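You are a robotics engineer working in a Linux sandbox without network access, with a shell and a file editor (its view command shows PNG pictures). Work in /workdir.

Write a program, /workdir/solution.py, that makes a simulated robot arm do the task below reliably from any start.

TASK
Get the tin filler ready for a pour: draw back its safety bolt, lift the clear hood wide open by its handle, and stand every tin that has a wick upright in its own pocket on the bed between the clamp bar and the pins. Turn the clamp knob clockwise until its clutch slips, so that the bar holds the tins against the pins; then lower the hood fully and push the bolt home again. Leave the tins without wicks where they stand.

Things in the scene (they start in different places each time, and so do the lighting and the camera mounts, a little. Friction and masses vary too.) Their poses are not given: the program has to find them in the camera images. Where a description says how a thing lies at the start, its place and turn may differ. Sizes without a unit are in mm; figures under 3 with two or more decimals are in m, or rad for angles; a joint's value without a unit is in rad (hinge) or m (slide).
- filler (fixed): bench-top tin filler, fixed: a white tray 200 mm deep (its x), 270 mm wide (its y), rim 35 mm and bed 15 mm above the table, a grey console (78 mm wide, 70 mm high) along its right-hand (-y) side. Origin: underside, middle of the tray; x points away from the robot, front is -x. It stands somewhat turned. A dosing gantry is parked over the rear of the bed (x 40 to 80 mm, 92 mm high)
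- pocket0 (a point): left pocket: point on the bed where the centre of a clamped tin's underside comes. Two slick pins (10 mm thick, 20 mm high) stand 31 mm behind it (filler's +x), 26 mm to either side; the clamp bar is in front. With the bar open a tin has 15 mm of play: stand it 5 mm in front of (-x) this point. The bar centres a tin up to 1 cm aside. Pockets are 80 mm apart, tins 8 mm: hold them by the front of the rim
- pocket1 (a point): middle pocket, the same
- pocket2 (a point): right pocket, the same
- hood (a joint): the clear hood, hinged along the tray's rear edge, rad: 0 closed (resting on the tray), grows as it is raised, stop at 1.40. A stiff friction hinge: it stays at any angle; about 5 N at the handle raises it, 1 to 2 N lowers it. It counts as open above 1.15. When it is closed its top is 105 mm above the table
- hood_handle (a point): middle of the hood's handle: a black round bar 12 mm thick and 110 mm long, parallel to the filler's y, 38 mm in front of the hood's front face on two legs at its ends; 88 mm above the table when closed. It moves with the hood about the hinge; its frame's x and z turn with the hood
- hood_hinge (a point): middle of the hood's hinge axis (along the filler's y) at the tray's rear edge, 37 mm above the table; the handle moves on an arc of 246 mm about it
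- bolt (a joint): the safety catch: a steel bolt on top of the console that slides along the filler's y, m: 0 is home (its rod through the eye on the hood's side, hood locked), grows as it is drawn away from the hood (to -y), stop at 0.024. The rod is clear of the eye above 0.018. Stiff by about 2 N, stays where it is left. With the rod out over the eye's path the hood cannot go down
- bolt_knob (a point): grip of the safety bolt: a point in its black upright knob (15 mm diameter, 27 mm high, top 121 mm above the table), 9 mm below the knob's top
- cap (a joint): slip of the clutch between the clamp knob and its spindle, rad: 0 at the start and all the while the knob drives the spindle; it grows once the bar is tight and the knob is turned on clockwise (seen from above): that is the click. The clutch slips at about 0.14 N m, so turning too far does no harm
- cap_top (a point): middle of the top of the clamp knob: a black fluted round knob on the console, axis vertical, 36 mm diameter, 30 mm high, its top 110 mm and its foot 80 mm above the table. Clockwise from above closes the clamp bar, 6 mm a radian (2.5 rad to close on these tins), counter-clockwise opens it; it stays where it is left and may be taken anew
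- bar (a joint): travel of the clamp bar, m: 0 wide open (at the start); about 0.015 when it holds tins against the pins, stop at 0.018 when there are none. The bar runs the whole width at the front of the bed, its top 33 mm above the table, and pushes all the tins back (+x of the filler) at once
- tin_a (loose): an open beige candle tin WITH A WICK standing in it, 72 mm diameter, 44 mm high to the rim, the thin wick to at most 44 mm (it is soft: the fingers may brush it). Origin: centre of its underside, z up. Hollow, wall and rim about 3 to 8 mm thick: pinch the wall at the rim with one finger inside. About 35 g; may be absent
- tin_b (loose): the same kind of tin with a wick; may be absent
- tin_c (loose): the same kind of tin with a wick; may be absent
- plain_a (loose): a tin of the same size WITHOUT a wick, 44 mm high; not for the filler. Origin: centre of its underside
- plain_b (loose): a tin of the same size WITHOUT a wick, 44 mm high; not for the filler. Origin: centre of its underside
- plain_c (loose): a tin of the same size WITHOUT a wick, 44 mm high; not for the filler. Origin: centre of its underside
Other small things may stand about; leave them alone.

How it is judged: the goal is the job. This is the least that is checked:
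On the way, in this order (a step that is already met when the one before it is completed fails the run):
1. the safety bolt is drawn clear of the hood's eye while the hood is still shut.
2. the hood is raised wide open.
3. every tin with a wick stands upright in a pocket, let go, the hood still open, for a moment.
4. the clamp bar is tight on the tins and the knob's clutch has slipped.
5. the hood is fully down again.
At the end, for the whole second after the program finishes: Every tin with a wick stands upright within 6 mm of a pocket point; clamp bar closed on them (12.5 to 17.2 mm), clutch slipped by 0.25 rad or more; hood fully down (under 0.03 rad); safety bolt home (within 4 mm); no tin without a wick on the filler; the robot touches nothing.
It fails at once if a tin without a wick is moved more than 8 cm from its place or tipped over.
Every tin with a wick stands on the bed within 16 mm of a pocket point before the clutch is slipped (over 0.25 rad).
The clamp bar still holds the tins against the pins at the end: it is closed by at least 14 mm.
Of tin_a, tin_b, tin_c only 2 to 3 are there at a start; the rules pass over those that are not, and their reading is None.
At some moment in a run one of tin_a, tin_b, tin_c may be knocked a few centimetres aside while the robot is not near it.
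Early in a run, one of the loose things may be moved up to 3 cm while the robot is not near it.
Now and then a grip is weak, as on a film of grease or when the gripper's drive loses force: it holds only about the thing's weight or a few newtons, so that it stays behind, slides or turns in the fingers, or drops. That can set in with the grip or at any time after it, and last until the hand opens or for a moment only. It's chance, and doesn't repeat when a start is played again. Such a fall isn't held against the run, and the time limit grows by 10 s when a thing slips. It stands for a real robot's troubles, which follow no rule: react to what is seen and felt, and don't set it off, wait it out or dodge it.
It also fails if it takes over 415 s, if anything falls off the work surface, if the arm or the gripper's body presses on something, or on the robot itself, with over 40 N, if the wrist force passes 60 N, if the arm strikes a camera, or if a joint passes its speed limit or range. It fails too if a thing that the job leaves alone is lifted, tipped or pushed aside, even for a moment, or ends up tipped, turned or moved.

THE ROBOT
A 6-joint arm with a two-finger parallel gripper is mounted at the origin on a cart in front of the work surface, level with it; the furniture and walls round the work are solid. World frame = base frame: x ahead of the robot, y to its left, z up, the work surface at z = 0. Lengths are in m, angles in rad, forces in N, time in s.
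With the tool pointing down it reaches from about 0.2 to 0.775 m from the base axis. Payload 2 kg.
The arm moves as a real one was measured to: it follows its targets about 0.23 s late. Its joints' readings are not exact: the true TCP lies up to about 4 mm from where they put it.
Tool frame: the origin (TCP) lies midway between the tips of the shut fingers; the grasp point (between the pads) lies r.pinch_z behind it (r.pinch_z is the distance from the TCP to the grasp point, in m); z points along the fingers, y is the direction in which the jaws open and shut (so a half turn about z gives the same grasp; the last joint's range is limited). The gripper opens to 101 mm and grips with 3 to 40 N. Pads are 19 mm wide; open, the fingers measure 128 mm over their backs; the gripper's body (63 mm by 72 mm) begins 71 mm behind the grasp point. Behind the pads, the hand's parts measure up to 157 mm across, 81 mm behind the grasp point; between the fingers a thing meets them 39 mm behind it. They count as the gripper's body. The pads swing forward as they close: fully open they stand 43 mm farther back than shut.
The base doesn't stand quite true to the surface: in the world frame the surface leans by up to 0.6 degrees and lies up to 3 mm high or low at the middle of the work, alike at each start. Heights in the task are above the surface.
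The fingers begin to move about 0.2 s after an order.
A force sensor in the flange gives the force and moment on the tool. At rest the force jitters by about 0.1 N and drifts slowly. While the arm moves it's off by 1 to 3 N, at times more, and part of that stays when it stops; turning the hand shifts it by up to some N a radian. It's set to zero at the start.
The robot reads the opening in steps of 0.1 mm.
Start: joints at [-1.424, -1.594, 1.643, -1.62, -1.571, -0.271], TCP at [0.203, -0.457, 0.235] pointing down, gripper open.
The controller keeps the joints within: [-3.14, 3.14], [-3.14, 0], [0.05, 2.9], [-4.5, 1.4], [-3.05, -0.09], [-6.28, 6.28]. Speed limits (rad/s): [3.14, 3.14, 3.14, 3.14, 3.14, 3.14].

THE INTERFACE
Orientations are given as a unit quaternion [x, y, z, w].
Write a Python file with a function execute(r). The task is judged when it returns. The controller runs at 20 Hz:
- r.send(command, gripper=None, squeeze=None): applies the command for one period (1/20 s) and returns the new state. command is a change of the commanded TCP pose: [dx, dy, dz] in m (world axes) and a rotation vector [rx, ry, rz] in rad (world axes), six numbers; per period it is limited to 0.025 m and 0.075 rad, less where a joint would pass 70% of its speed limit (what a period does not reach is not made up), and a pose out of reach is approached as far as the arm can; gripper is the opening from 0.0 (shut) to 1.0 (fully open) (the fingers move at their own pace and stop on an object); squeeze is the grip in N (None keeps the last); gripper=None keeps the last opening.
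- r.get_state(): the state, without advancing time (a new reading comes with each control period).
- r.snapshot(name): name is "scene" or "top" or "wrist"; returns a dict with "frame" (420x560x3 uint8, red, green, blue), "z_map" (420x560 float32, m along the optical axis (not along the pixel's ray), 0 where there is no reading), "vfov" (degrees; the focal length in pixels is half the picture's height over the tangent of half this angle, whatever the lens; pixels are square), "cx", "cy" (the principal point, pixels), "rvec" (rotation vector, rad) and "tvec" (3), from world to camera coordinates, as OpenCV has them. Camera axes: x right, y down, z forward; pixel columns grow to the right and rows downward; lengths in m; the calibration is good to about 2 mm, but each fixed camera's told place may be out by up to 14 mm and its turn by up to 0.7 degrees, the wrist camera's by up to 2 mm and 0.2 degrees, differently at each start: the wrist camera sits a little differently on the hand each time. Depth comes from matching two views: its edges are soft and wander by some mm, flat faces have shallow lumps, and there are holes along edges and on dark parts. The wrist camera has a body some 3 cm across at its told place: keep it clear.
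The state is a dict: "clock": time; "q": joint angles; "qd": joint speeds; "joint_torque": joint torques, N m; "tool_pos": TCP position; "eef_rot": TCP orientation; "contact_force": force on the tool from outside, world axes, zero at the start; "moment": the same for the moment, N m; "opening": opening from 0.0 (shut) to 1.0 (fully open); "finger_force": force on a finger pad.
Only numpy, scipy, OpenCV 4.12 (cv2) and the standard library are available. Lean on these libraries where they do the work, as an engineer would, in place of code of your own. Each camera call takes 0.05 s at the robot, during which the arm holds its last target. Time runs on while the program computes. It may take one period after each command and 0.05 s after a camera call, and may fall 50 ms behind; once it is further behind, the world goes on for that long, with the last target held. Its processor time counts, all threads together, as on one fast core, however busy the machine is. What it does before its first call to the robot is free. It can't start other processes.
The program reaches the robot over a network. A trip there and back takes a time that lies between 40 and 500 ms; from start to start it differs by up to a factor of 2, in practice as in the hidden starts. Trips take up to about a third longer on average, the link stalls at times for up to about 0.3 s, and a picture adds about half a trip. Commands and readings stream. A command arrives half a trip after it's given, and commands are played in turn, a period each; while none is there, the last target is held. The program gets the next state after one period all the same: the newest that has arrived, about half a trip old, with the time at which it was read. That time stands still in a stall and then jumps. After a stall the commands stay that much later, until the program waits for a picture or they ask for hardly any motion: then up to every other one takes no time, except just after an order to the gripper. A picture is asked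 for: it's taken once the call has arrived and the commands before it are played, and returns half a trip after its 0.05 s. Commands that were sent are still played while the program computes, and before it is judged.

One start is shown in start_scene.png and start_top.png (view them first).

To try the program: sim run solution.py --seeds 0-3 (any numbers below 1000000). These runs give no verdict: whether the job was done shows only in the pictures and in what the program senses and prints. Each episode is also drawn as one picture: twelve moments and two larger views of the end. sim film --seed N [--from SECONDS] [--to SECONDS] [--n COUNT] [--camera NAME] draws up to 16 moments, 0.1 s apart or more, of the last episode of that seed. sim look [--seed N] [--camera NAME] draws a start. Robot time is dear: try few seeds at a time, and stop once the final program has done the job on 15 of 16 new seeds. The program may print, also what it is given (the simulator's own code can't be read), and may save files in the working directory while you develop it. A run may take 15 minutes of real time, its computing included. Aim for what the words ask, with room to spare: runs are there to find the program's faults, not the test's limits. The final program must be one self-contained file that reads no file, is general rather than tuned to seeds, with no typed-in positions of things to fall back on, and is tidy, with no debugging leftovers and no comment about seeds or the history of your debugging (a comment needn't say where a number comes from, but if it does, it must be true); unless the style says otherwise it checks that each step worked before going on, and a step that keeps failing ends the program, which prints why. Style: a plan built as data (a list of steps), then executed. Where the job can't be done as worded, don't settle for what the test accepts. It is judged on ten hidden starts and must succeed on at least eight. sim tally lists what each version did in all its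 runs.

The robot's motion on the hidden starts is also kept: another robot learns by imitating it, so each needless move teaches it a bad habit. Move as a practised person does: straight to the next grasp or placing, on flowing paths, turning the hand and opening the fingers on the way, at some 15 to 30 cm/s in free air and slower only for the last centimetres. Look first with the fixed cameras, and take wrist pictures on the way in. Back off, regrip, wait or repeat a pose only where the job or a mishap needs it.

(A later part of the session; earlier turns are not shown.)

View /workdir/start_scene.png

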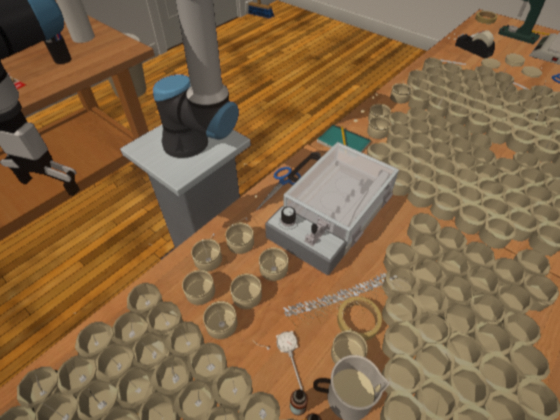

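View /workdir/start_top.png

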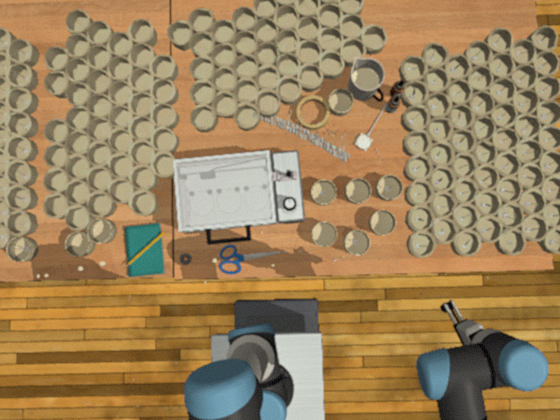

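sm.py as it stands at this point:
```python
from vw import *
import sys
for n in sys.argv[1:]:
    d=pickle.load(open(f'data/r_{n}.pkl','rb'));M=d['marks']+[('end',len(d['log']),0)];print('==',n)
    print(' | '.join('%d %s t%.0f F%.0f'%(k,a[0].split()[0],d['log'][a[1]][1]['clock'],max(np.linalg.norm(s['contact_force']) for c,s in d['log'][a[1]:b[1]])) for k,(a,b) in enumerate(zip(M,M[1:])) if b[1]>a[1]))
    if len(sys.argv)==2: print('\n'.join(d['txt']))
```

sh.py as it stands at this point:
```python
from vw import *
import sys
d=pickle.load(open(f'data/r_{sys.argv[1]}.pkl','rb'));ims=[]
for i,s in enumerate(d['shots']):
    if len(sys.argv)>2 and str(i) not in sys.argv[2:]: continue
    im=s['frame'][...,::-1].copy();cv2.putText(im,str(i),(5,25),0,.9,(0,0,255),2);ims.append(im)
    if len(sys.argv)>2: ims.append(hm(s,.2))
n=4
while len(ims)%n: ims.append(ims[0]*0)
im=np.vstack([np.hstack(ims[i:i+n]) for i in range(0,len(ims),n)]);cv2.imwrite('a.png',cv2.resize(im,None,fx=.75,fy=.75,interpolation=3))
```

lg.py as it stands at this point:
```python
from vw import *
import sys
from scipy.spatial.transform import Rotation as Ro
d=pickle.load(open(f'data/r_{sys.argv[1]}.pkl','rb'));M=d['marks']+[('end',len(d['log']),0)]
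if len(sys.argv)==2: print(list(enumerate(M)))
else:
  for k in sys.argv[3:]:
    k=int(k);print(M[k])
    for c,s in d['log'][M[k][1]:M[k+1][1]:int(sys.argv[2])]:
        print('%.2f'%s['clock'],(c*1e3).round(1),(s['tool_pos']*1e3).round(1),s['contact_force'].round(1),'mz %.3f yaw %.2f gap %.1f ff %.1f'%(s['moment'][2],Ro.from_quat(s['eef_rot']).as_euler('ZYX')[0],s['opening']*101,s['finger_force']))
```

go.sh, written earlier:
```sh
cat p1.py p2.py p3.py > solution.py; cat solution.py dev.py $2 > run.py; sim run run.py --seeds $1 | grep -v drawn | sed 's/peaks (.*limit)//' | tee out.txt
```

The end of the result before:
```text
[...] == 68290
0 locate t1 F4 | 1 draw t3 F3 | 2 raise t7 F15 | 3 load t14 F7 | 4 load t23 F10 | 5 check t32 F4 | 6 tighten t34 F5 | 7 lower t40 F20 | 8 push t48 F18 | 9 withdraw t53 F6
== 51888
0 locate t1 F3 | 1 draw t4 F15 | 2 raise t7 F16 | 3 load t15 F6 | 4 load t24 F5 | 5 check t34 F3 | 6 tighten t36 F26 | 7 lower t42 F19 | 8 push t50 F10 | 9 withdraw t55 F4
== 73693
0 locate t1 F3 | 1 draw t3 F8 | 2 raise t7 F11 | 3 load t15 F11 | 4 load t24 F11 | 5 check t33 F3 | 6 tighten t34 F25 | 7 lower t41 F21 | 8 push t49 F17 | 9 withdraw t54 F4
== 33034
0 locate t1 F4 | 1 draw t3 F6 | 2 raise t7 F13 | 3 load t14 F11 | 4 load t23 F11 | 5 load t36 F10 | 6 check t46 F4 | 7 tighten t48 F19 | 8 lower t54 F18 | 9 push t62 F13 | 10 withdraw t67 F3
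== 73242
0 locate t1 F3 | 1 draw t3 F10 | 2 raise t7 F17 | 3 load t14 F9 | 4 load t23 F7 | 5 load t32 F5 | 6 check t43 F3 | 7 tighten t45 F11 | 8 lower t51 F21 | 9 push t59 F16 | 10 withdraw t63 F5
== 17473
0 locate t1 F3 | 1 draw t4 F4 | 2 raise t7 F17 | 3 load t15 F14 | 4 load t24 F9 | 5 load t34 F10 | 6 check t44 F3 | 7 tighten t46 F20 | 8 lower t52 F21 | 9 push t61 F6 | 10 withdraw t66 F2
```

```bash
cd /workdir; cp $(ls -t pics/film_*_12.png | head -1) b.png; cat > inj.py <<'E'
_snd=_R.send;_I={'n':0,'t':None}
def _send(s,c,**k):
    rng=np.random.default_rng(int(abs(_L['shots'][0]['tvec'][0])*1e7));which=rng.integers(1,3);T=rng.integers(24,62)
    if k.get('squeeze')==20:
        _I['n']+=1
        if _I['n']==which:_I['t']=0
    if _I['t'] is not None:
        _I['t']+=1
        if _I['t']==T: k={'gripper':.075};print('INJECT',T,s.r.get_state()['tool_pos'])
        if _I['t']==T+6: k={'gripper':0};_I['t']=None
    return _snd(s,c,**k)
_R.send=_send
_mp=make_plan
make_plan=lambda job:_mp(job)[:5]
E
sh go.sh 20-27 inj.py
```

View /workdir/b.png

```text
seed 20: ran (39.01 s, 0.06 s of it while the program computed)
  : {'wrist_N': 15.7, 'joint_speed': 0.29}
  printed:
    INJECT 39 [ 0.3306 -0.2993  0.1028]
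    load pocket 1: the tin slipped out of the fingers
    load pocket 1: the tin has fallen over
    load pocket 1: the tin has fallen over
    load pocket 1: the tin has fallen over
    load pocket 1: the tin has fallen over
    stopped: could not load pocket 1 in 5 attempts
    data/r_57778.pkl
seed 21: ran (36.3 s, 0.05 s of it while the program computed)
  : {'wrist_N': 11.23, 'joint_speed': 0.31}
  printed:
    load pocket 1: the tin slipped out of the fingers
    INJECT 28 [ 0.5169 -0.2697  0.0648]
    the filler is ready
    data/r_70534.pkl
seed 22: ran (33.41 s, 0.22 s of it while the program computed)
  : {'wrist_N': 13.95, 'joint_speed': 0.29}
  printed:
    INJECT 54 [0.4859 0.064  0.1622]
    load pocket 1: the tin slipped out of the fingers
    the filler is ready
    data/r_87961.pkl
seed 23: stopped at 21.67 s: the force at the wrist passed 60 N (21.67 s, 0.07 s of it while the program computed)
  : {'wrist_N': 62.24, 'joint_speed': 0.28}
  printed:
    INJECT 60 [0.4977 0.039  0.1032]
seed 24: ran (41.12 s, 0.23 s of it while the program computed)
  : {'wrist_N': 16.4, 'joint_speed': 0.34}
  printed:
    INJECT 30 [ 0.4035 -0.1826  0.0637]
    load pocket 2: the tin slipped out of the fingers
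    the filler is ready
    data/r_89597.pkl
seed 25: ran (38.87 s, 0.05 s of it while the program computed)
  : {'wrist_N': 17.94, 'joint_speed': 0.28}
  printed:
    INJECT 28 [ 0.4832 -0.3292  0.0514]
    load pocket 1: the tin slipped out of the fingers
    the filler is ready
    data/r_54442.pkl
seed 26: ran (38.35 s, 0.2 s of it while the program computed)
  : {'wrist_N': 16.26, 'joint_speed': 0.29}
  printed:
    INJECT 50 [ 0.4644 -0.0102  0.1681]
    load pocket 1: the tin slipped out of the fingers
    the filler is ready
    data/r_64193.pkl
seed 27: ran (47.77 s, 0.05 s of it while the program computed)
  : {'wrist_N': 13.13, 'joint_speed': 0.3}
  printed:
    INJECT 31 [ 0.3709 -0.1806  0.0841]
    load pocket 2: the tin slipped out of the fingers
    load pocket 2: the tin is nowhere to be seen
    load pocket 2: the tin is nowhere to be seen
    load pocket 2: the tin is nowhere to be seen
    load pocket 2: the tin is nowhere to be seen
    stopped: could not load pocket 2 in 5 attempts
    data/r_7166.pkl
8 run
== 57778
0 locate t1 F3 | 1 draw t4 F4 | 2 raise t8 F18 | 3 load t16 F6 | 4 load t26 F7
== 70534
0 locate t1 F3 | 1 draw t3 F4 | 2 raise t7 F12 | 3 load t14 F8 | 4 load t22 F5
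== 87961
0 locate t1 F3 | 1 draw t3 F4 | 2 raise t7 F14 | 3 load t14 F10 | 4 load t23 F9
== 89597
0 locate t1 F4 | 1 draw t3 F17 | 2 raise t7 F15 | 3 load t14 F7 | 4 load t30 F5
== 54442
0 locate t1 F4 | 1 draw t3 F18 | 2 raise t7 F18 | 3 load t14 F5 | 4 load t23 F8
== 64193
0 locate t1 F3 | 1 draw t3 F18 | 2 raise t7 F17 | 3 load t14 F6 | 4 load t22 F8
== 7166
0 locate t1 F3 | 1 draw t3 F7 | 2 raise t6 F14 | 3 load t14 F8
```

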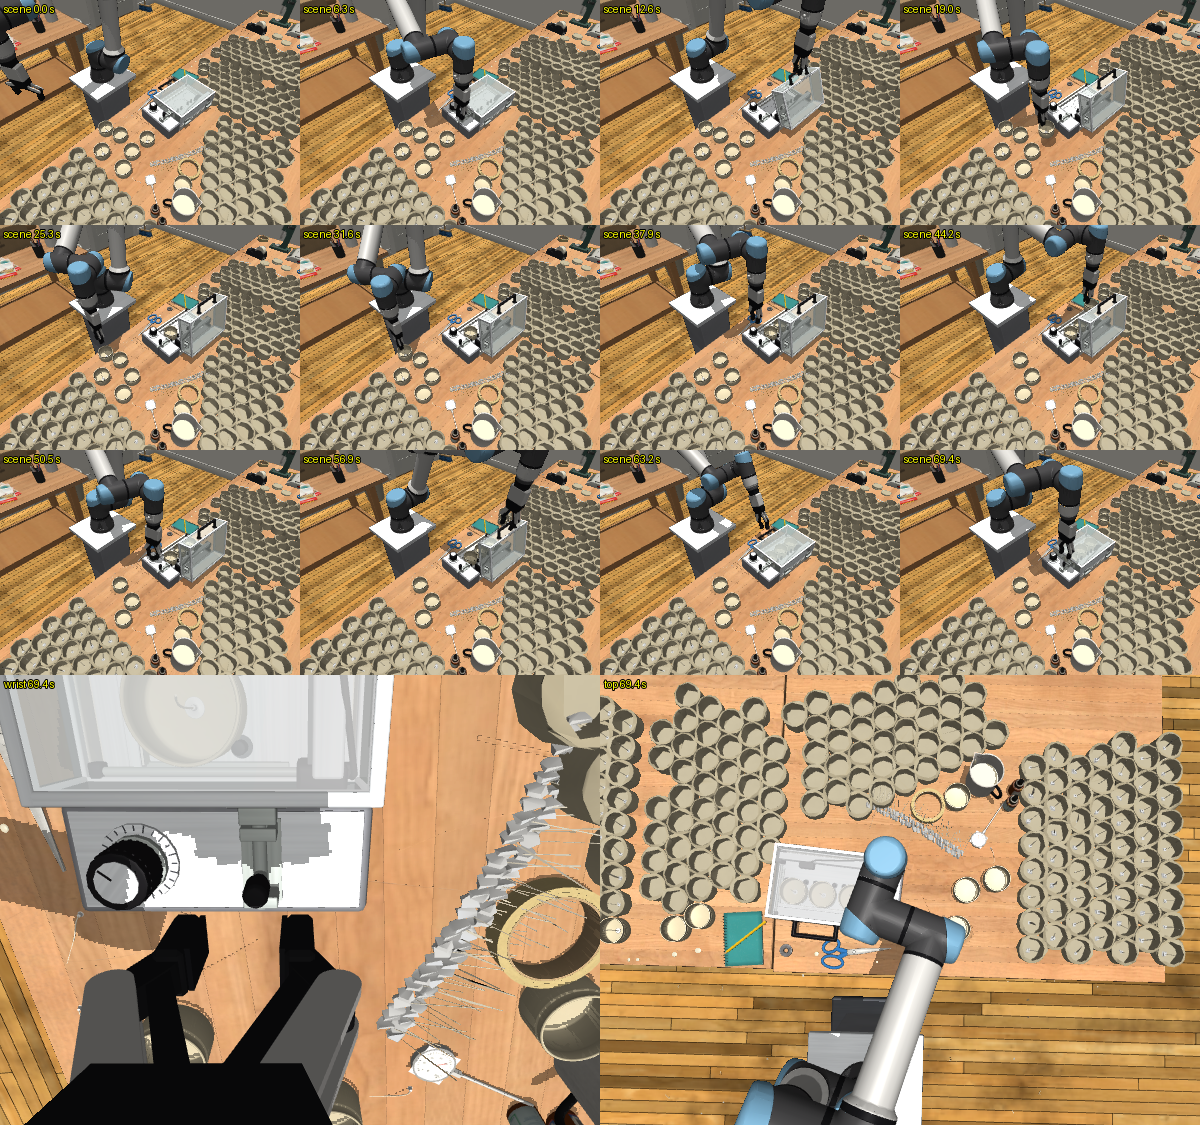

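```bash
cd /workdir; python3 sm.py 57778; python3 sm.py 7166; python3 sm.py 87961;python3 sm.py 64193; python3 sh.py 57778 11 12 13 14; cp a.png b.png; python3 sh.py 7166 6 7 8 9 10 11; sim film --seed 23 --from 19.5 --to 21.7 --n 8 --camera wrist
```

View /workdir/b.png

View /workdir/a.png

```text
== 57778
0 locate t1 F3 | 1 draw t4 F4 | 2 raise t8 F18 | 3 load t16 F6 | 4 load t26 F7
1 survey_tins [(array([ 0.432, -0.368]), False), (array([ 0.584, -0.325]), True), (array([ 0.505, -0.29 ]), False), (array([ 0.463, -0.181]), False), (array([ 0.362, -0.301]), True), (array([0.468, 0.463]), False), (array([0.433, 0.523]), False)]
3 bolt_travel 0.0254
4 hood_angle 1.328
6 fit_tin (array([ 0.5857, -0.3246, -0.0012]), 0.005, True)
7 fit_tin (array([0.5409, 0.0175, 0.0944]), 0.02, True)
8 fit_tin (array([0.5419, 0.0212, 0.014 ]), 0.008, True)
10 fit_tin (array([ 0.3633, -0.2998,  0.0005]), 0.011, True)
12 fit_tin (array([ 0.329 , -0.1808,  0.044 ]), 3.083, False)
12 fit_tin (array([ 0.329 , -0.1808,  0.044 ]), 3.083, False)
12 fit_tin (array([ 0.329 , -0.1808,  0.044 ]), 3.083, False)
12 fit_tin (array([ 0.329 , -0.1808,  0.044 ]), 3.085, False)
== 7166
0 locate t1 F3 | 1 draw t3 F7 | 2 raise t6 F14 | 3 load t14 F8
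1 survey_tins [(array([ 0.559, -0.258]), True), (array([ 0.571, -0.349]), False), (array([ 0.568, -0.174]), False), (array([ 0.409, -0.17 ]), True), (array([ 0.464, -0.299]), False), (array([ 0.381, -0.334]), True), (array([0.47 , 0.477]), False)]
3 bolt_travel 0.0254
4 hood_angle 1.324
6 fit_tin (array([ 0.4039, -0.1819, -0.0005]), 0.008, True)
8 fit_tin None
8 fit_tin None
8 fit_tin None
8 fit_tin None
9 fit_tin None
9 fit_tin None
9 fit_tin None
9 fit_tin None
10 fit_tin (array([0.6442, 0.2765, 0.0049]), 0.05, False)
10 fit_tin (array([0.644 , 0.2773, 0.0042]), 0.031, False)
10 fit_tin (array([0.6444, 0.2767, 0.0044]), 0.04, False)
10 fit_tin (array([0.6445, 0.2762, 0.0048]), 0.054, False)
12 fit_tin None
12 fit_tin None
12 fit_tin None
12 fit_tin None
14 fit_tin None
14 fit_tin None
14 fit_tin None
14 fit_tin None
15 fit_tin None
15 fit_tin None
15 fit_tin None
15 fit_tin None
16 fit_tin (array([0.6452, 0.277 , 0.0039]), 0.026, False)
16 fit_tin (array([0.6449, 0.2774, 0.004 ]), 0.023, False)
16 fit_tin (array([0.6455, 0.2772, 0.004 ]), 0.013, False)
16 fit_tin (array([0.6452, 0.2771, 0.0041]), 0.024, False)
18 fit_tin None
18 fit_tin None
18 fit_tin None
18 fit_tin None
20 fit_tin None
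20 fit_tin None
20 fit_tin None
20 fit_tin None
21 fit_tin None
21 fit_tin None
21 fit_tin None
21 fit_tin None
22 fit_tin (array([0.6437, 0.2776, 0.0047]), 0.042, False)
22 fit_tin (array([0.644 , 0.2772, 0.0045]), 0.039, False)
22 fit_tin (array([0.6442, 0.2771, 0.0044]), 0.039, False)
22 fit_tin (array([0.6441, 0.2773, 0.0046]), 0.042, False)
25 fit_tin None
25 fit_tin None
25 fit_tin None
25 fit_tin None
26 fit_tin None
26 fit_tin None
26 fit_tin None
26 fit_tin None
27 fit_tin (array([0.6435, 0.2774, 0.0046]), 0.046, False)
27 fit_tin (array([0.6437, 0.2776, 0.0043]), 0.031, False)
27 fit_tin (array([0.644 , 0.2775, 0.0043]), 0.024, False)
27 fit_tin (array([0.6438, 0.2775, 0.0043]), 0.027, False)
29 fit_tin None
29 fit_tin None
29 fit_tin None
29 fit_tin None
== 87961
0 locate t1 F3 | 1 draw t3 F4 | 2 raise t7 F14 | 3 load t14 F10 | 4 load t23 F9
1 survey_tins [(array([ 0.551, -0.355]), False), (array([ 0.423, -0.358]), False), (array([ 0.402, -0.15 ]), True), (array([ 0.423, -0.259]), False), (array([ 0.542, -0.181]), True), (array([ 0.537, -0.268]), True), (array([0.453, 0.471]), False), (array([0.417, 0.531]), False)]
3 bolt_travel 0.0249
4 hood_angle 1.328
6 fit_tin (array([ 0.5444, -0.1762, -0.0012]), 0.004, True)
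7 fit_tin (array([0.528 , 0.0057, 0.0944]), 0.008, True)
8 fit_tin (array([0.5297, 0.0084, 0.0142]), 0.008, True)
10 fit_tin (array([ 0.4134, -0.1576, -0.0003]), 0.009, True)
11 fit_tin (array([0.5261, 0.0844, 0.0947]), 0.007, True)
11 fit_tin (array([0.5296, 0.0093, 0.0145]), 0.006, True)
13 fit_tin (array([0.5323, 0.0895, 0.015 ]), 0.008, True)
13 fit_tin (array([0.5321, 0.0894, 0.015 ]), 0.008, True)
13 fit_tin (array([0.5321, 0.0894, 0.015 ]), 0.008, True)
13 fit_tin (array([0.5321, 0.0894, 0.015 ]), 0.008, True)
== 64193
0 locate t1 F3 | 1 draw t3 F18 | 2 raise t7 F17 | 3 load t14 F6 | 4 load t22 F8
1 survey_tins [(array([ 0.585, -0.169]), True), (array([ 0.566, -0.354]), False), (array([ 0.439, -0.351]), False), (array([ 0.54 , -0.258]), False), (array([ 0.423, -0.171]), True), (array([ 0.426, -0.265]), True), (array([0.453, 0.476]), False), (array([0.418, 0.539]), False)]
3 bolt_travel 0.0261
4 hood_angle 1.32
6 fit_tin (array([ 0.5918, -0.1811, -0.0013]), 0.013, True)
7 fit_tin (array([0.5366, 0.0087, 0.0936]), 0.016, True)
8 fit_tin (array([0.5372, 0.0113, 0.0136]), 0.012, True)
10 fit_tin (array([ 0.4291, -0.1804, -0.0003]), 0.018, True)
11 fit_tin (array([0.5329, 0.0891, 0.0814]), 0.015, True)
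11 fit_tin (array([0.5366, 0.0127, 0.0138]), 0.001, True)
13 fit_tin (array([0.522 , 0.0934, 0.0142]), 0.003, True)
13 fit_tin (array([0.522 , 0.0936, 0.0142]), 0.001, True)
13 fit_tin (array([0.5222, 0.0933, 0.0141]), 0.004, True)
13 fit_tin (array([0.5221, 0.0933, 0.0141]), 0.005, True)
14 fit_tin (array([0.522 , 0.0929, 0.0139]), 0.008, True)
15 fit_tin (array([0.5348, 0.0918, 0.0942]), 0.025, True)
15 fit_tin (array([0.5367, 0.0126, 0.0139]), 0.009, True)
16 fit_tin (array([0.5353, 0.0903, 0.0138]), 0.018, True)
picture: /workdir/pics/part_1_23.png
```

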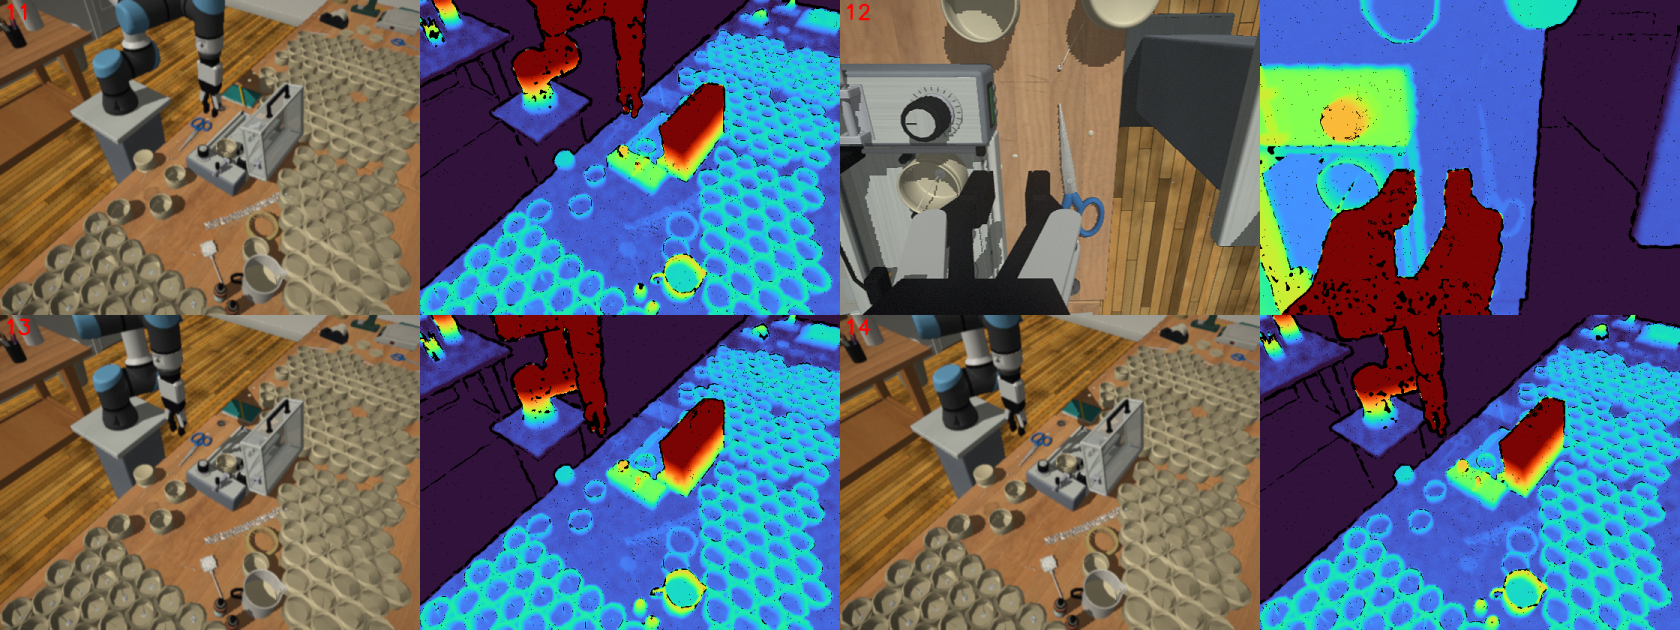

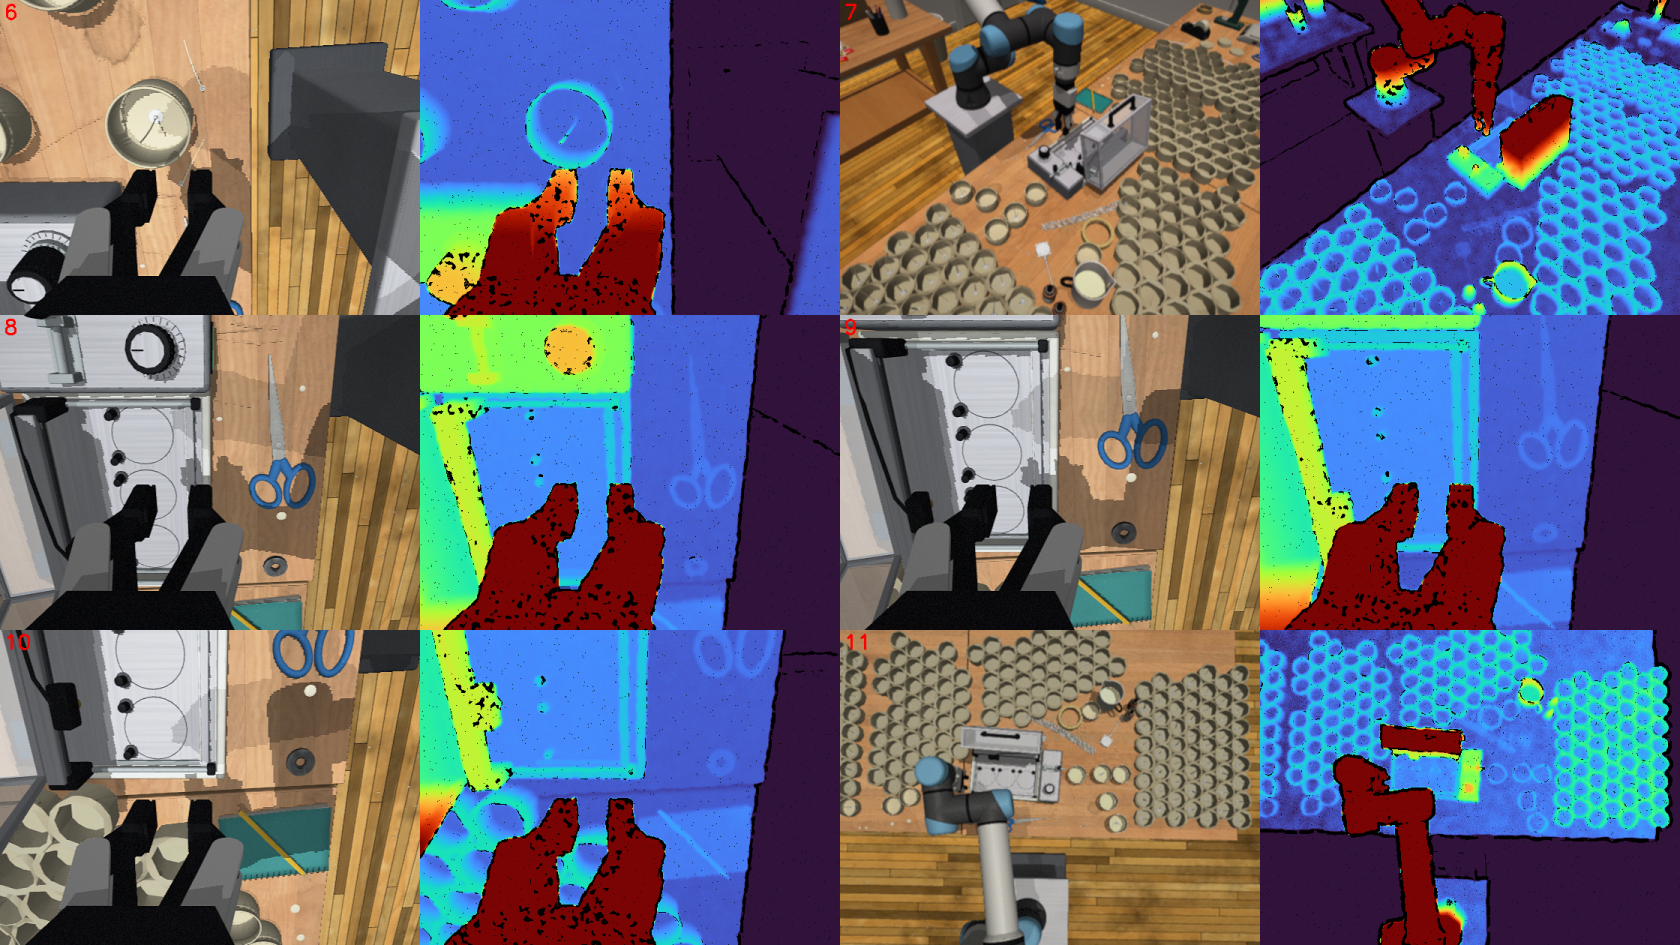

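View /workdir/pics/part_1_23.png

```bash
cd /workdir; python3 lg.py 33323 1 3 | awk '$NF>0.5||p{p++} p&&p<32'; echo; python3 lg.py 33034 1 4 | awk 'NR>20&&($NF>0.5||p){p++} p&&p<32';echo; python3 lg.py 70534 1 4 | awk 'NR>20&&($NF>0.5||p){p++} p&&p<25'; sim film --seed 27 --from 18.3 --to 21 --n 12
```

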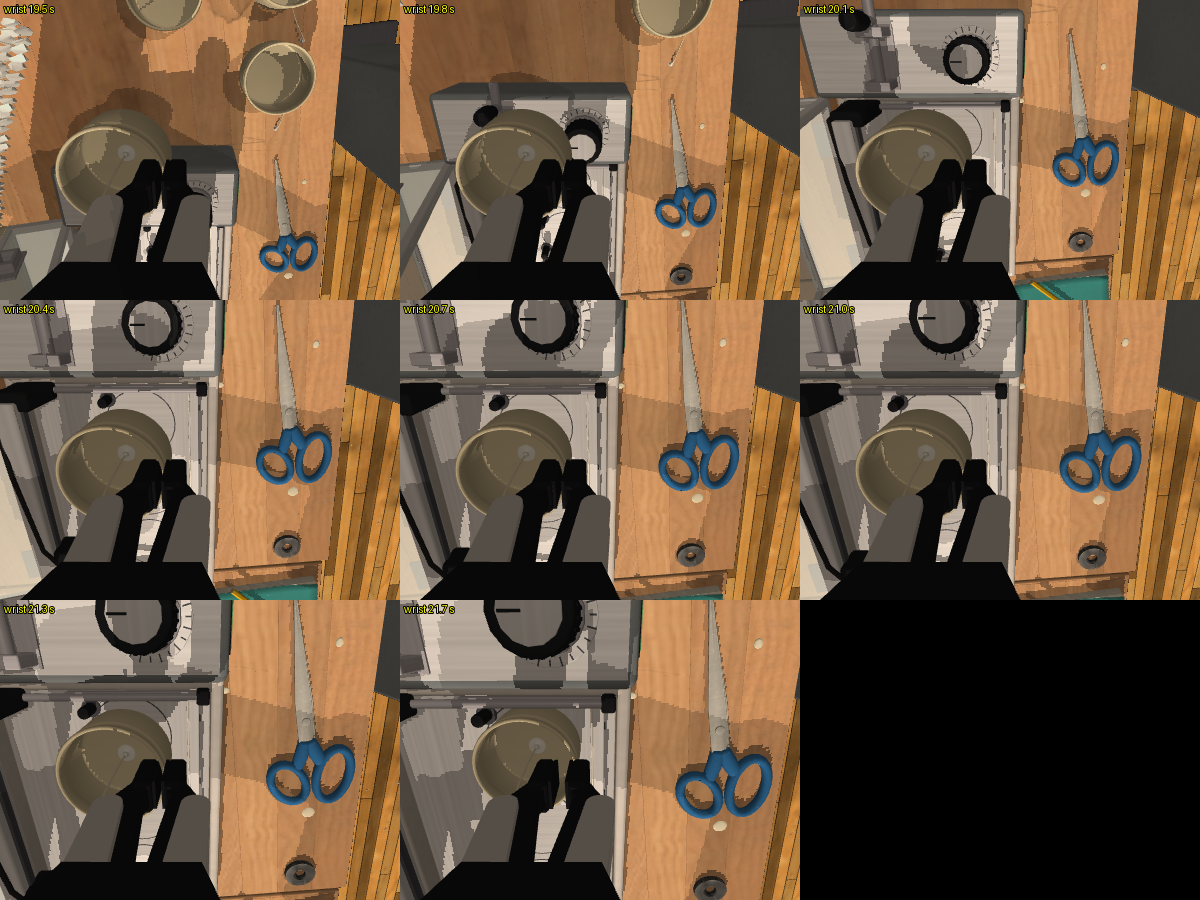

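```text
('load pocket 2', 242, 5)
14.60 [649.1 134.8 271.1] [649.  134.8 270. ] [-0.8  1.6  0.4] mz 0.036 yaw -1.54 gap 34.0 ff 0.0
14.65 [649.4 134.8 274. ] [649.  134.8 270. ] [-1.1  1.7  0.1] mz 0.030 yaw -1.54 gap 34.0 ff 0.0
14.75 [649.9 134.9 278.9] [649.  134.8 270. ] [-1.   1.8 -0. ] mz 0.022 yaw -1.54 gap 34.0 ff 0.0
14.75 [650.6 134.9 285.7] [649.  134.8 270. ] [-1.   1.8 -0. ] mz 0.022 yaw -1.54 gap 34.0 ff 0.0
14.84 [651.4 134.9 294.5] [649.  134.8 270. ] [-1.2  1.9 -0. ] mz 0.035 yaw -1.54 gap 34.0 ff 0.0
14.89 [651.9 133.6 302.8] [649.  134.8 270. ] [-1.   1.6 -0.1] mz 0.018 yaw -1.54 gap 34.0 ff 0.0
14.94 [651.5 130.3 308.3] [649.  134.8 270.1] [-1.   1.8  0.1] mz 0.028 yaw -1.54 gap 34.0 ff 0.0
14.99 [650.4 125.2 311.6] [649.  134.8 270.4] [-1.2  2.1  0.3] mz 0.032 yaw -1.54 gap 34.0 ff 0.0
15.01 [648.4 117.6 312.5] [649.  134.8 270.5] [-1.2  1.5  0.3] mz 0.046 yaw -1.54 gap 34.0 ff 0.0
15.05 [645.6 108.3 311.5] [649.  134.8 270.9] [-1.   1.7 -0.3] mz 0.021 yaw -1.54 gap 31.0 ff 0.0
15.17 [642.3  97.  310.2] [649.5 134.9 275.6] [-0.2  1.8 -1.2] mz 0.025 yaw -1.54 gap 22.0 ff 0.0
15.21 [638.6  84.3 308.6] [649.9 134.8 279.1] [-0.6  2.  -2. ] mz 0.016 yaw -1.54 gap 22.0 ff 0.0
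15.26 [634.7  71.2 307. ] [650.5 134.6 284.5] [-0.2  2.  -0.3] mz 0.032 yaw -1.54 gap 22.0 ff 0.0
15.28 [630.9  58.1 305.4] [650.7 134.5 286.4] [ 0.1  3.  -0.6] mz 0.012 yaw -1.54 gap 22.0 ff 0.0
15.32 [627.   45.  303.9] [651.1 133.5 292.3] [ 0.3  2.4 -0.8] mz 0.028 yaw -1.54 gap 22.0 ff 0.0
15.37 [623.2  32.  302.3] [651.2 131.9 296.9] [-0.3  2.8 -0.7] mz 0.014 yaw -1.54 gap 22.0 ff 0.0
15.42 [619.3  18.9 300.7] [650.8 128.7 301.5] [0.4 2.7 0.4] mz 0.003 yaw -1.54 gap 22.0 ff 0.0
15.51 [615.5   5.8 299.1] [648.6 118.8 306.5] [-0.7  3.5  2.5] mz 0.014 yaw -1.55 gap 22.0 ff 0.0
15.53 [611.6  -7.2 297.5] [647.9 116.3 307. ] [-1.1  3.   2.7] mz 0.018 yaw -1.55 gap 22.0 ff 0.0
15.55 [607.8 -20.3 295.8] [646.9 112.3 307.5] [-0.1  4.   1.8] mz 0.010 yaw -1.55 gap 22.0 ff 0.0
15.60 [604.  -33.3 293.4] [644.5 103.2 308. ] [-0.4  2.7  0.5] mz 0.026 yaw -1.56 gap 22.0 ff 0.0
15.70 [600.2 -46.1 290.4] [638.6  81.6 307.3] [0.7 1.  1.2] mz 0.025 yaw -1.58 gap 22.0 ff 0.0
15.75 [596.5 -58.8 286.8] [635.3  69.7 306.4] [ 0.9  0.4 -0.6] mz 0.020 yaw -1.59 gap 22.0 ff 0.0
15.82 [592.8 -71.3 282.4] [630.6  53.2 304.8] [-1.1  0.2  0.7] mz 0.031 yaw -1.60 gap 22.0 ff 0.0
15.87 [589.2 -83.6 277.4] [627.   40.6 303.5] [0.  0.8 0.9] mz 0.026 yaw -1.61 gap 22.0 ff 0.0
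15.88 [585.7 -95.6 271.7] [626.4  38.5 303.3] [0.6 1.1 1.2] mz 0.029 yaw -1.61 gap 22.0 ff 0.0
15.93 [ 582.2 -107.3  265.4] [622.7  25.7 301.8] [0.2 1.2 0.4] mz 0.019 yaw -1.62 gap 22.0 ff 0.0
15.97 [ 578.8 -118.8  258.5] [618.9  12.8 300.2] [-0.6  0.5 -1.4] mz 0.035 yaw -1.63 gap 22.0 ff 0.0
16.02 [ 575.5 -130.1  251.4] [615.1  -0.2 298.5] [-1.1  0.5  0.4] mz 0.055 yaw -1.64 gap 22.0 ff 0.0
16.07 [ 572.2 -141.4  244.3] [612.  -10.9 296.8] [-1.5  0.5  0.6] mz 0.034 yaw -1.65 gap 22.0 ff 0.0

26.60 [ 333.7 -265.5   31.5] [ 333.7 -265.5   31.7] [-1.4  1.1 10.4] mz -0.015 yaw -1.66 gap 3.8 ff 17.1
26.66 [ 333.7 -265.5   31.5] [ 333.8 -265.7   31.8] [-1.   1.3  6.1] mz 0.006 yaw -1.66 gap 3.7 ff 17.4
26.70 [ 333.8 -265.7   31.8] [ 333.8 -265.7   31.8] [-1.2  1.8  6.9] mz 0.011 yaw -1.66 gap 3.7 ff 17.5
26.74 [ 333.8 -265.7   33.8] [ 333.8 -265.7   31.8] [-1.1  1.8  6.9] mz 0.019 yaw -1.66 gap 3.7 ff 17.5
26.78 [ 333.8 -265.7   35.8] [ 333.8 -265.7   31.8] [0.  0.1 1.8] mz 0.012 yaw -1.66 gap 3.7 ff 17.6
26.83 [ 333.8 -265.7   40.7] [ 333.7 -265.6   31.7] [-0.1  0.2  1.3] mz 0.009 yaw -1.66 gap 4.8 ff 5.7
26.90 [ 333.8 -265.7   47.5] [ 333.7 -265.5   31.6] [-0.8  0.5  0.8] mz 0.013 yaw -1.66 gap 5.2 ff 2.0
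26.94 [ 333.8 -265.7   56.3] [ 333.7 -265.5   31.5] [-0.3  0.7  0.9] mz 0.018 yaw -1.66 gap 5.2 ff 1.9
27.01 [ 333.8 -265.7   67.1] [ 333.7 -265.5   31.6] [-0.2  0.4  0.2] mz 0.016 yaw -1.66 gap 5.2 ff 1.9
27.05 [ 333.8 -265.7   79.8] [ 333.7 -265.5   32. ] [0.  0.6 0.7] mz 0.022 yaw -1.66 gap 5.2 ff 1.9
27.10 [ 333.8 -265.7   93.6] [ 333.7 -265.5   32.8] [-0.3  1.3 -0.5] mz 0.020 yaw -1.66 gap 5.2 ff 1.8
27.13 [ 333.8 -265.7  107.5] [ 333.7 -265.5   33.8] [-0.1  1.1  0. ] mz 0.023 yaw -1.66 gap 5.2 ff 1.8
27.18 [ 334.1 -264.9  121.3] [ 333.7 -265.5   36.3] [-1.   0.9 -0.1] mz 0.025 yaw -1.66 gap 5.2 ff 1.7
27.25 [ 335.3 -262.1  134.6] [ 333.7 -265.5   41.7] [-0.6  0.6 -2. ] mz 0.008 yaw -1.66 gap 5.1 ff 1.7
27.29 [ 337.2 -257.1  145.7] [ 333.7 -265.6   46.5] [-0.2  0.3 -0.5] mz -0.005 yaw -1.66 gap 2.2 ff 0.0
27.32 [ 339.9 -250.4  154.4] [ 333.8 -265.7   51.2] [ 0.2  0.5 -0.3] mz 0.009 yaw -1.66 gap 0.1 ff 0.0
27.38 [ 339.9 -250.4  154.4] [ 333.9 -265.9   59.6] [-0.3  0.3 -0.6] mz -0.007 yaw -1.66 gap 0.0 ff 0.0
27.46 [ 339.9 -250.4  154.4] [ 334.2 -266.3   77. ] [-0.4  2.8 -1. ] mz 0.020 yaw -1.66 gap -0.0 ff 0.0
27.51 [ 339.9 -250.4  154.4] [ 334.5 -266.3   88.7] [-0.7  1.2 -0.7] mz 0.019 yaw -1.66 gap -0.0 ff 0.0
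27.55 [ 339.9 -250.4  154.4] [ 334.9 -265.8   99. ] [-0.5 -0.2 -0.6] mz 0.020 yaw -1.66 gap -0.0 ff 0.0
27.60 [ 339.9 -250.4  154.4] [ 335.7 -264.4  111.3] [-2.9  0.6 -0.3] mz 0.019 yaw -1.66 gap -0.0 ff 0.0
27.66 [ 339.9 -250.4  154.4] [ 337.  -261.4  124.6] [-1.4  1.4 -0.4] mz 0.023 yaw -1.66 gap -0.0 ff 0.0
27.68 [ 339.9 -250.4  154.4] [ 337.6 -260.   129.5] [-1.2  0.5  1.2] mz 0.017 yaw -1.66 gap -0.0 ff 0.0
27.73 [ 339.9 -250.4  154.4] [ 338.5 -257.4  137.3] [-1.4  1.2  0.2] mz -0.011 yaw -1.66 gap -0.0 ff 0.0
27.80 [ 339.9 -250.4  154.4] [ 339.2 -254.7  144.4] [-1.4  0.9  1.2] mz 0.021 yaw -1.66 gap 3.0 ff 0.0
27.81 [ 339.9 -250.4  154.4] [ 339.2 -254.5  145. ] [-1.5  0.5  0.6] mz 0.005 yaw -1.66 gap 4.0 ff 0.0
27.85 [ 339.9 -250.4  154.4] [ 339.5 -253.3  147.7] [-0.7  1.2  0.2] mz 0.006 yaw -1.66 gap 9.3 ff 0.0
27.93 [ 339.9 -250.4  154.4] [ 339.7 -251.9  151.1] [-0.9  0.5  0.6] mz 0.008 yaw -1.66 gap 19.9 ff 0.0
28.01 [ 339.9 -250.4  154.4] [ 339.8 -251.2  152.6] [-0.4  0.6 -0.1] mz 0.007 yaw -1.66 gap 22.0 ff 0.0
28.03 [ 339.9 -250.4  154.4] [ 339.9 -251.   152.9] [-0.7  0.6 -0.1] mz 0.009 yaw -1.66 gap 22.0 ff 0.0
28.45 [ 339.8 -250.7  152.7] [ 339.9 -250.4  154.3] [-0.5  0.3  0.5] mz 0.001 yaw -1.66 gap 22.0 ff 0.0

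26.02 [ 516.5 -269.4   30.2] [ 516.5 -269.4   30.5] [-1.5 -0.1  2.9] mz 0.016 yaw -1.68 gap 5.4 ff 4.0
26.07 [ 516.5 -269.4   30.2] [ 516.7 -269.5   30.6] [0.1 0.  3.5] mz -0.013 yaw -1.68 gap 3.8 ff 17.4
26.10 [ 516.5 -269.4   30.2] [ 516.7 -269.5   30.6] [0.1 0.1 4.4] mz -0.022 yaw -1.68 gap 3.8 ff 17.5
26.14 [ 516.7 -269.5   30.6] [ 516.8 -269.5   30.6] [-0.3  0.2  4.7] mz -0.022 yaw -1.68 gap 3.8 ff 17.5
26.22 [ 516.7 -269.5   32.5] [ 516.8 -269.5   30.6] [ 0.3 -0.8  2.4] mz -0.011 yaw -1.68 gap 3.8 ff 18.1
26.27 [ 516.7 -269.5   34.5] [ 516.6 -269.4   30.4] [ 0.2 -0.6  0.4] mz -0.020 yaw -1.68 gap 5.1 ff 4.0
26.32 [ 516.7 -269.5   39.5] [ 516.6 -269.4   30.3] [-0.1 -0.9  0.3] mz -0.018 yaw -1.68 gap 5.5 ff 1.0
26.38 [ 516.7 -269.5   46.2] [ 516.6 -269.4   30.2] [ 0.2 -0.7  0.4] mz -0.029 yaw -1.68 gap 5.5 ff 0.8
26.41 [ 516.7 -269.5   55. ] [ 516.6 -269.4   30.2] [ 0.2 -0.9  0.1] mz -0.015 yaw -1.68 gap 5.5 ff 0.8
26.46 [ 516.7 -269.5   65.7] [ 516.5 -269.4   30.3] [ 0.2 -0.9 -0.1] mz -0.012 yaw -1.68 gap 5.5 ff 0.8
26.48 [ 516.7 -269.5   78.4] [ 516.5 -269.4   30.4] [ 0.2 -0.6  0. ] mz -0.009 yaw -1.68 gap 5.5 ff 0.8
26.52 [ 516.7 -269.5   92.2] [ 516.6 -269.4   31. ] [ 0.2 -0.3 -0.4] mz -0.014 yaw -1.68 gap 5.5 ff 0.8
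26.59 [ 516.7 -269.5  106.1] [ 516.6 -269.4   32.9] [0.3 0.3 0. ] mz -0.014 yaw -1.68 gap 5.5 ff 0.7
26.67 [ 516.7 -268.8  119.9] [ 516.6 -269.4   37.3] [ 0.5 -1.  -1.4] mz -0.023 yaw -1.68 gap 5.5 ff 0.7
26.70 [ 516.7 -266.   133.3] [ 516.6 -269.4   40.3] [-0.4 -1.1 -1.8] mz -0.031 yaw -1.68 gap 5.5 ff 0.7
26.77 [ 516.6 -260.9  144.7] [ 516.7 -269.5   48.6] [ 0.1 -1.1 -1.9] mz -0.024 yaw -1.68 gap 1.0 ff 0.0
26.81 [ 516.6 -260.9  144.7] [ 516.8 -269.6   55.3] [-0.2 -0.9 -0.2] mz -0.016 yaw -1.68 gap -0.0 ff 0.0
26.86 [ 516.6 -260.9  144.7] [ 516.9 -269.7   64.8] [-0.3  0.8 -0.7] mz -0.035 yaw -1.68 gap -0.0 ff 0.0
26.91 [ 516.6 -260.9  144.7] [ 517.1 -269.8   75.7] [-1.3  0.1 -0.4] mz -0.022 yaw -1.68 gap -0.0 ff 0.0
26.97 [ 516.6 -260.9  144.7] [ 517.3 -269.7   89.5] [-1.5 -0.5  0.7] mz -0.011 yaw -1.68 gap -0.0 ff 0.0
27.01 [ 516.6 -260.9  144.7] [ 517.4 -269.1   99.8] [-1.6  0.1 -0.2] mz -0.004 yaw -1.68 gap -0.0 ff 0.0
27.06 [ 516.6 -260.9  144.7] [ 517.6 -267.7  111.8] [-2.1 -2.2  1.6] mz -0.018 yaw -1.68 gap -0.0 ff 0.0
27.12 [ 516.6 -260.9  144.7] [ 517.6 -265.9  123.2] [-0.  -0.5  1.7] mz -0.015 yaw -1.68 gap -0.0 ff 0.0
27.13 [ 516.6 -260.9  144.7] [ 517.6 -265.4  125.8] [-0.  -0.6  1.7] mz -0.015 yaw -1.68 gap -0.0 ff 0.0
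picture: /workdir/pics/part_2_27.png
```

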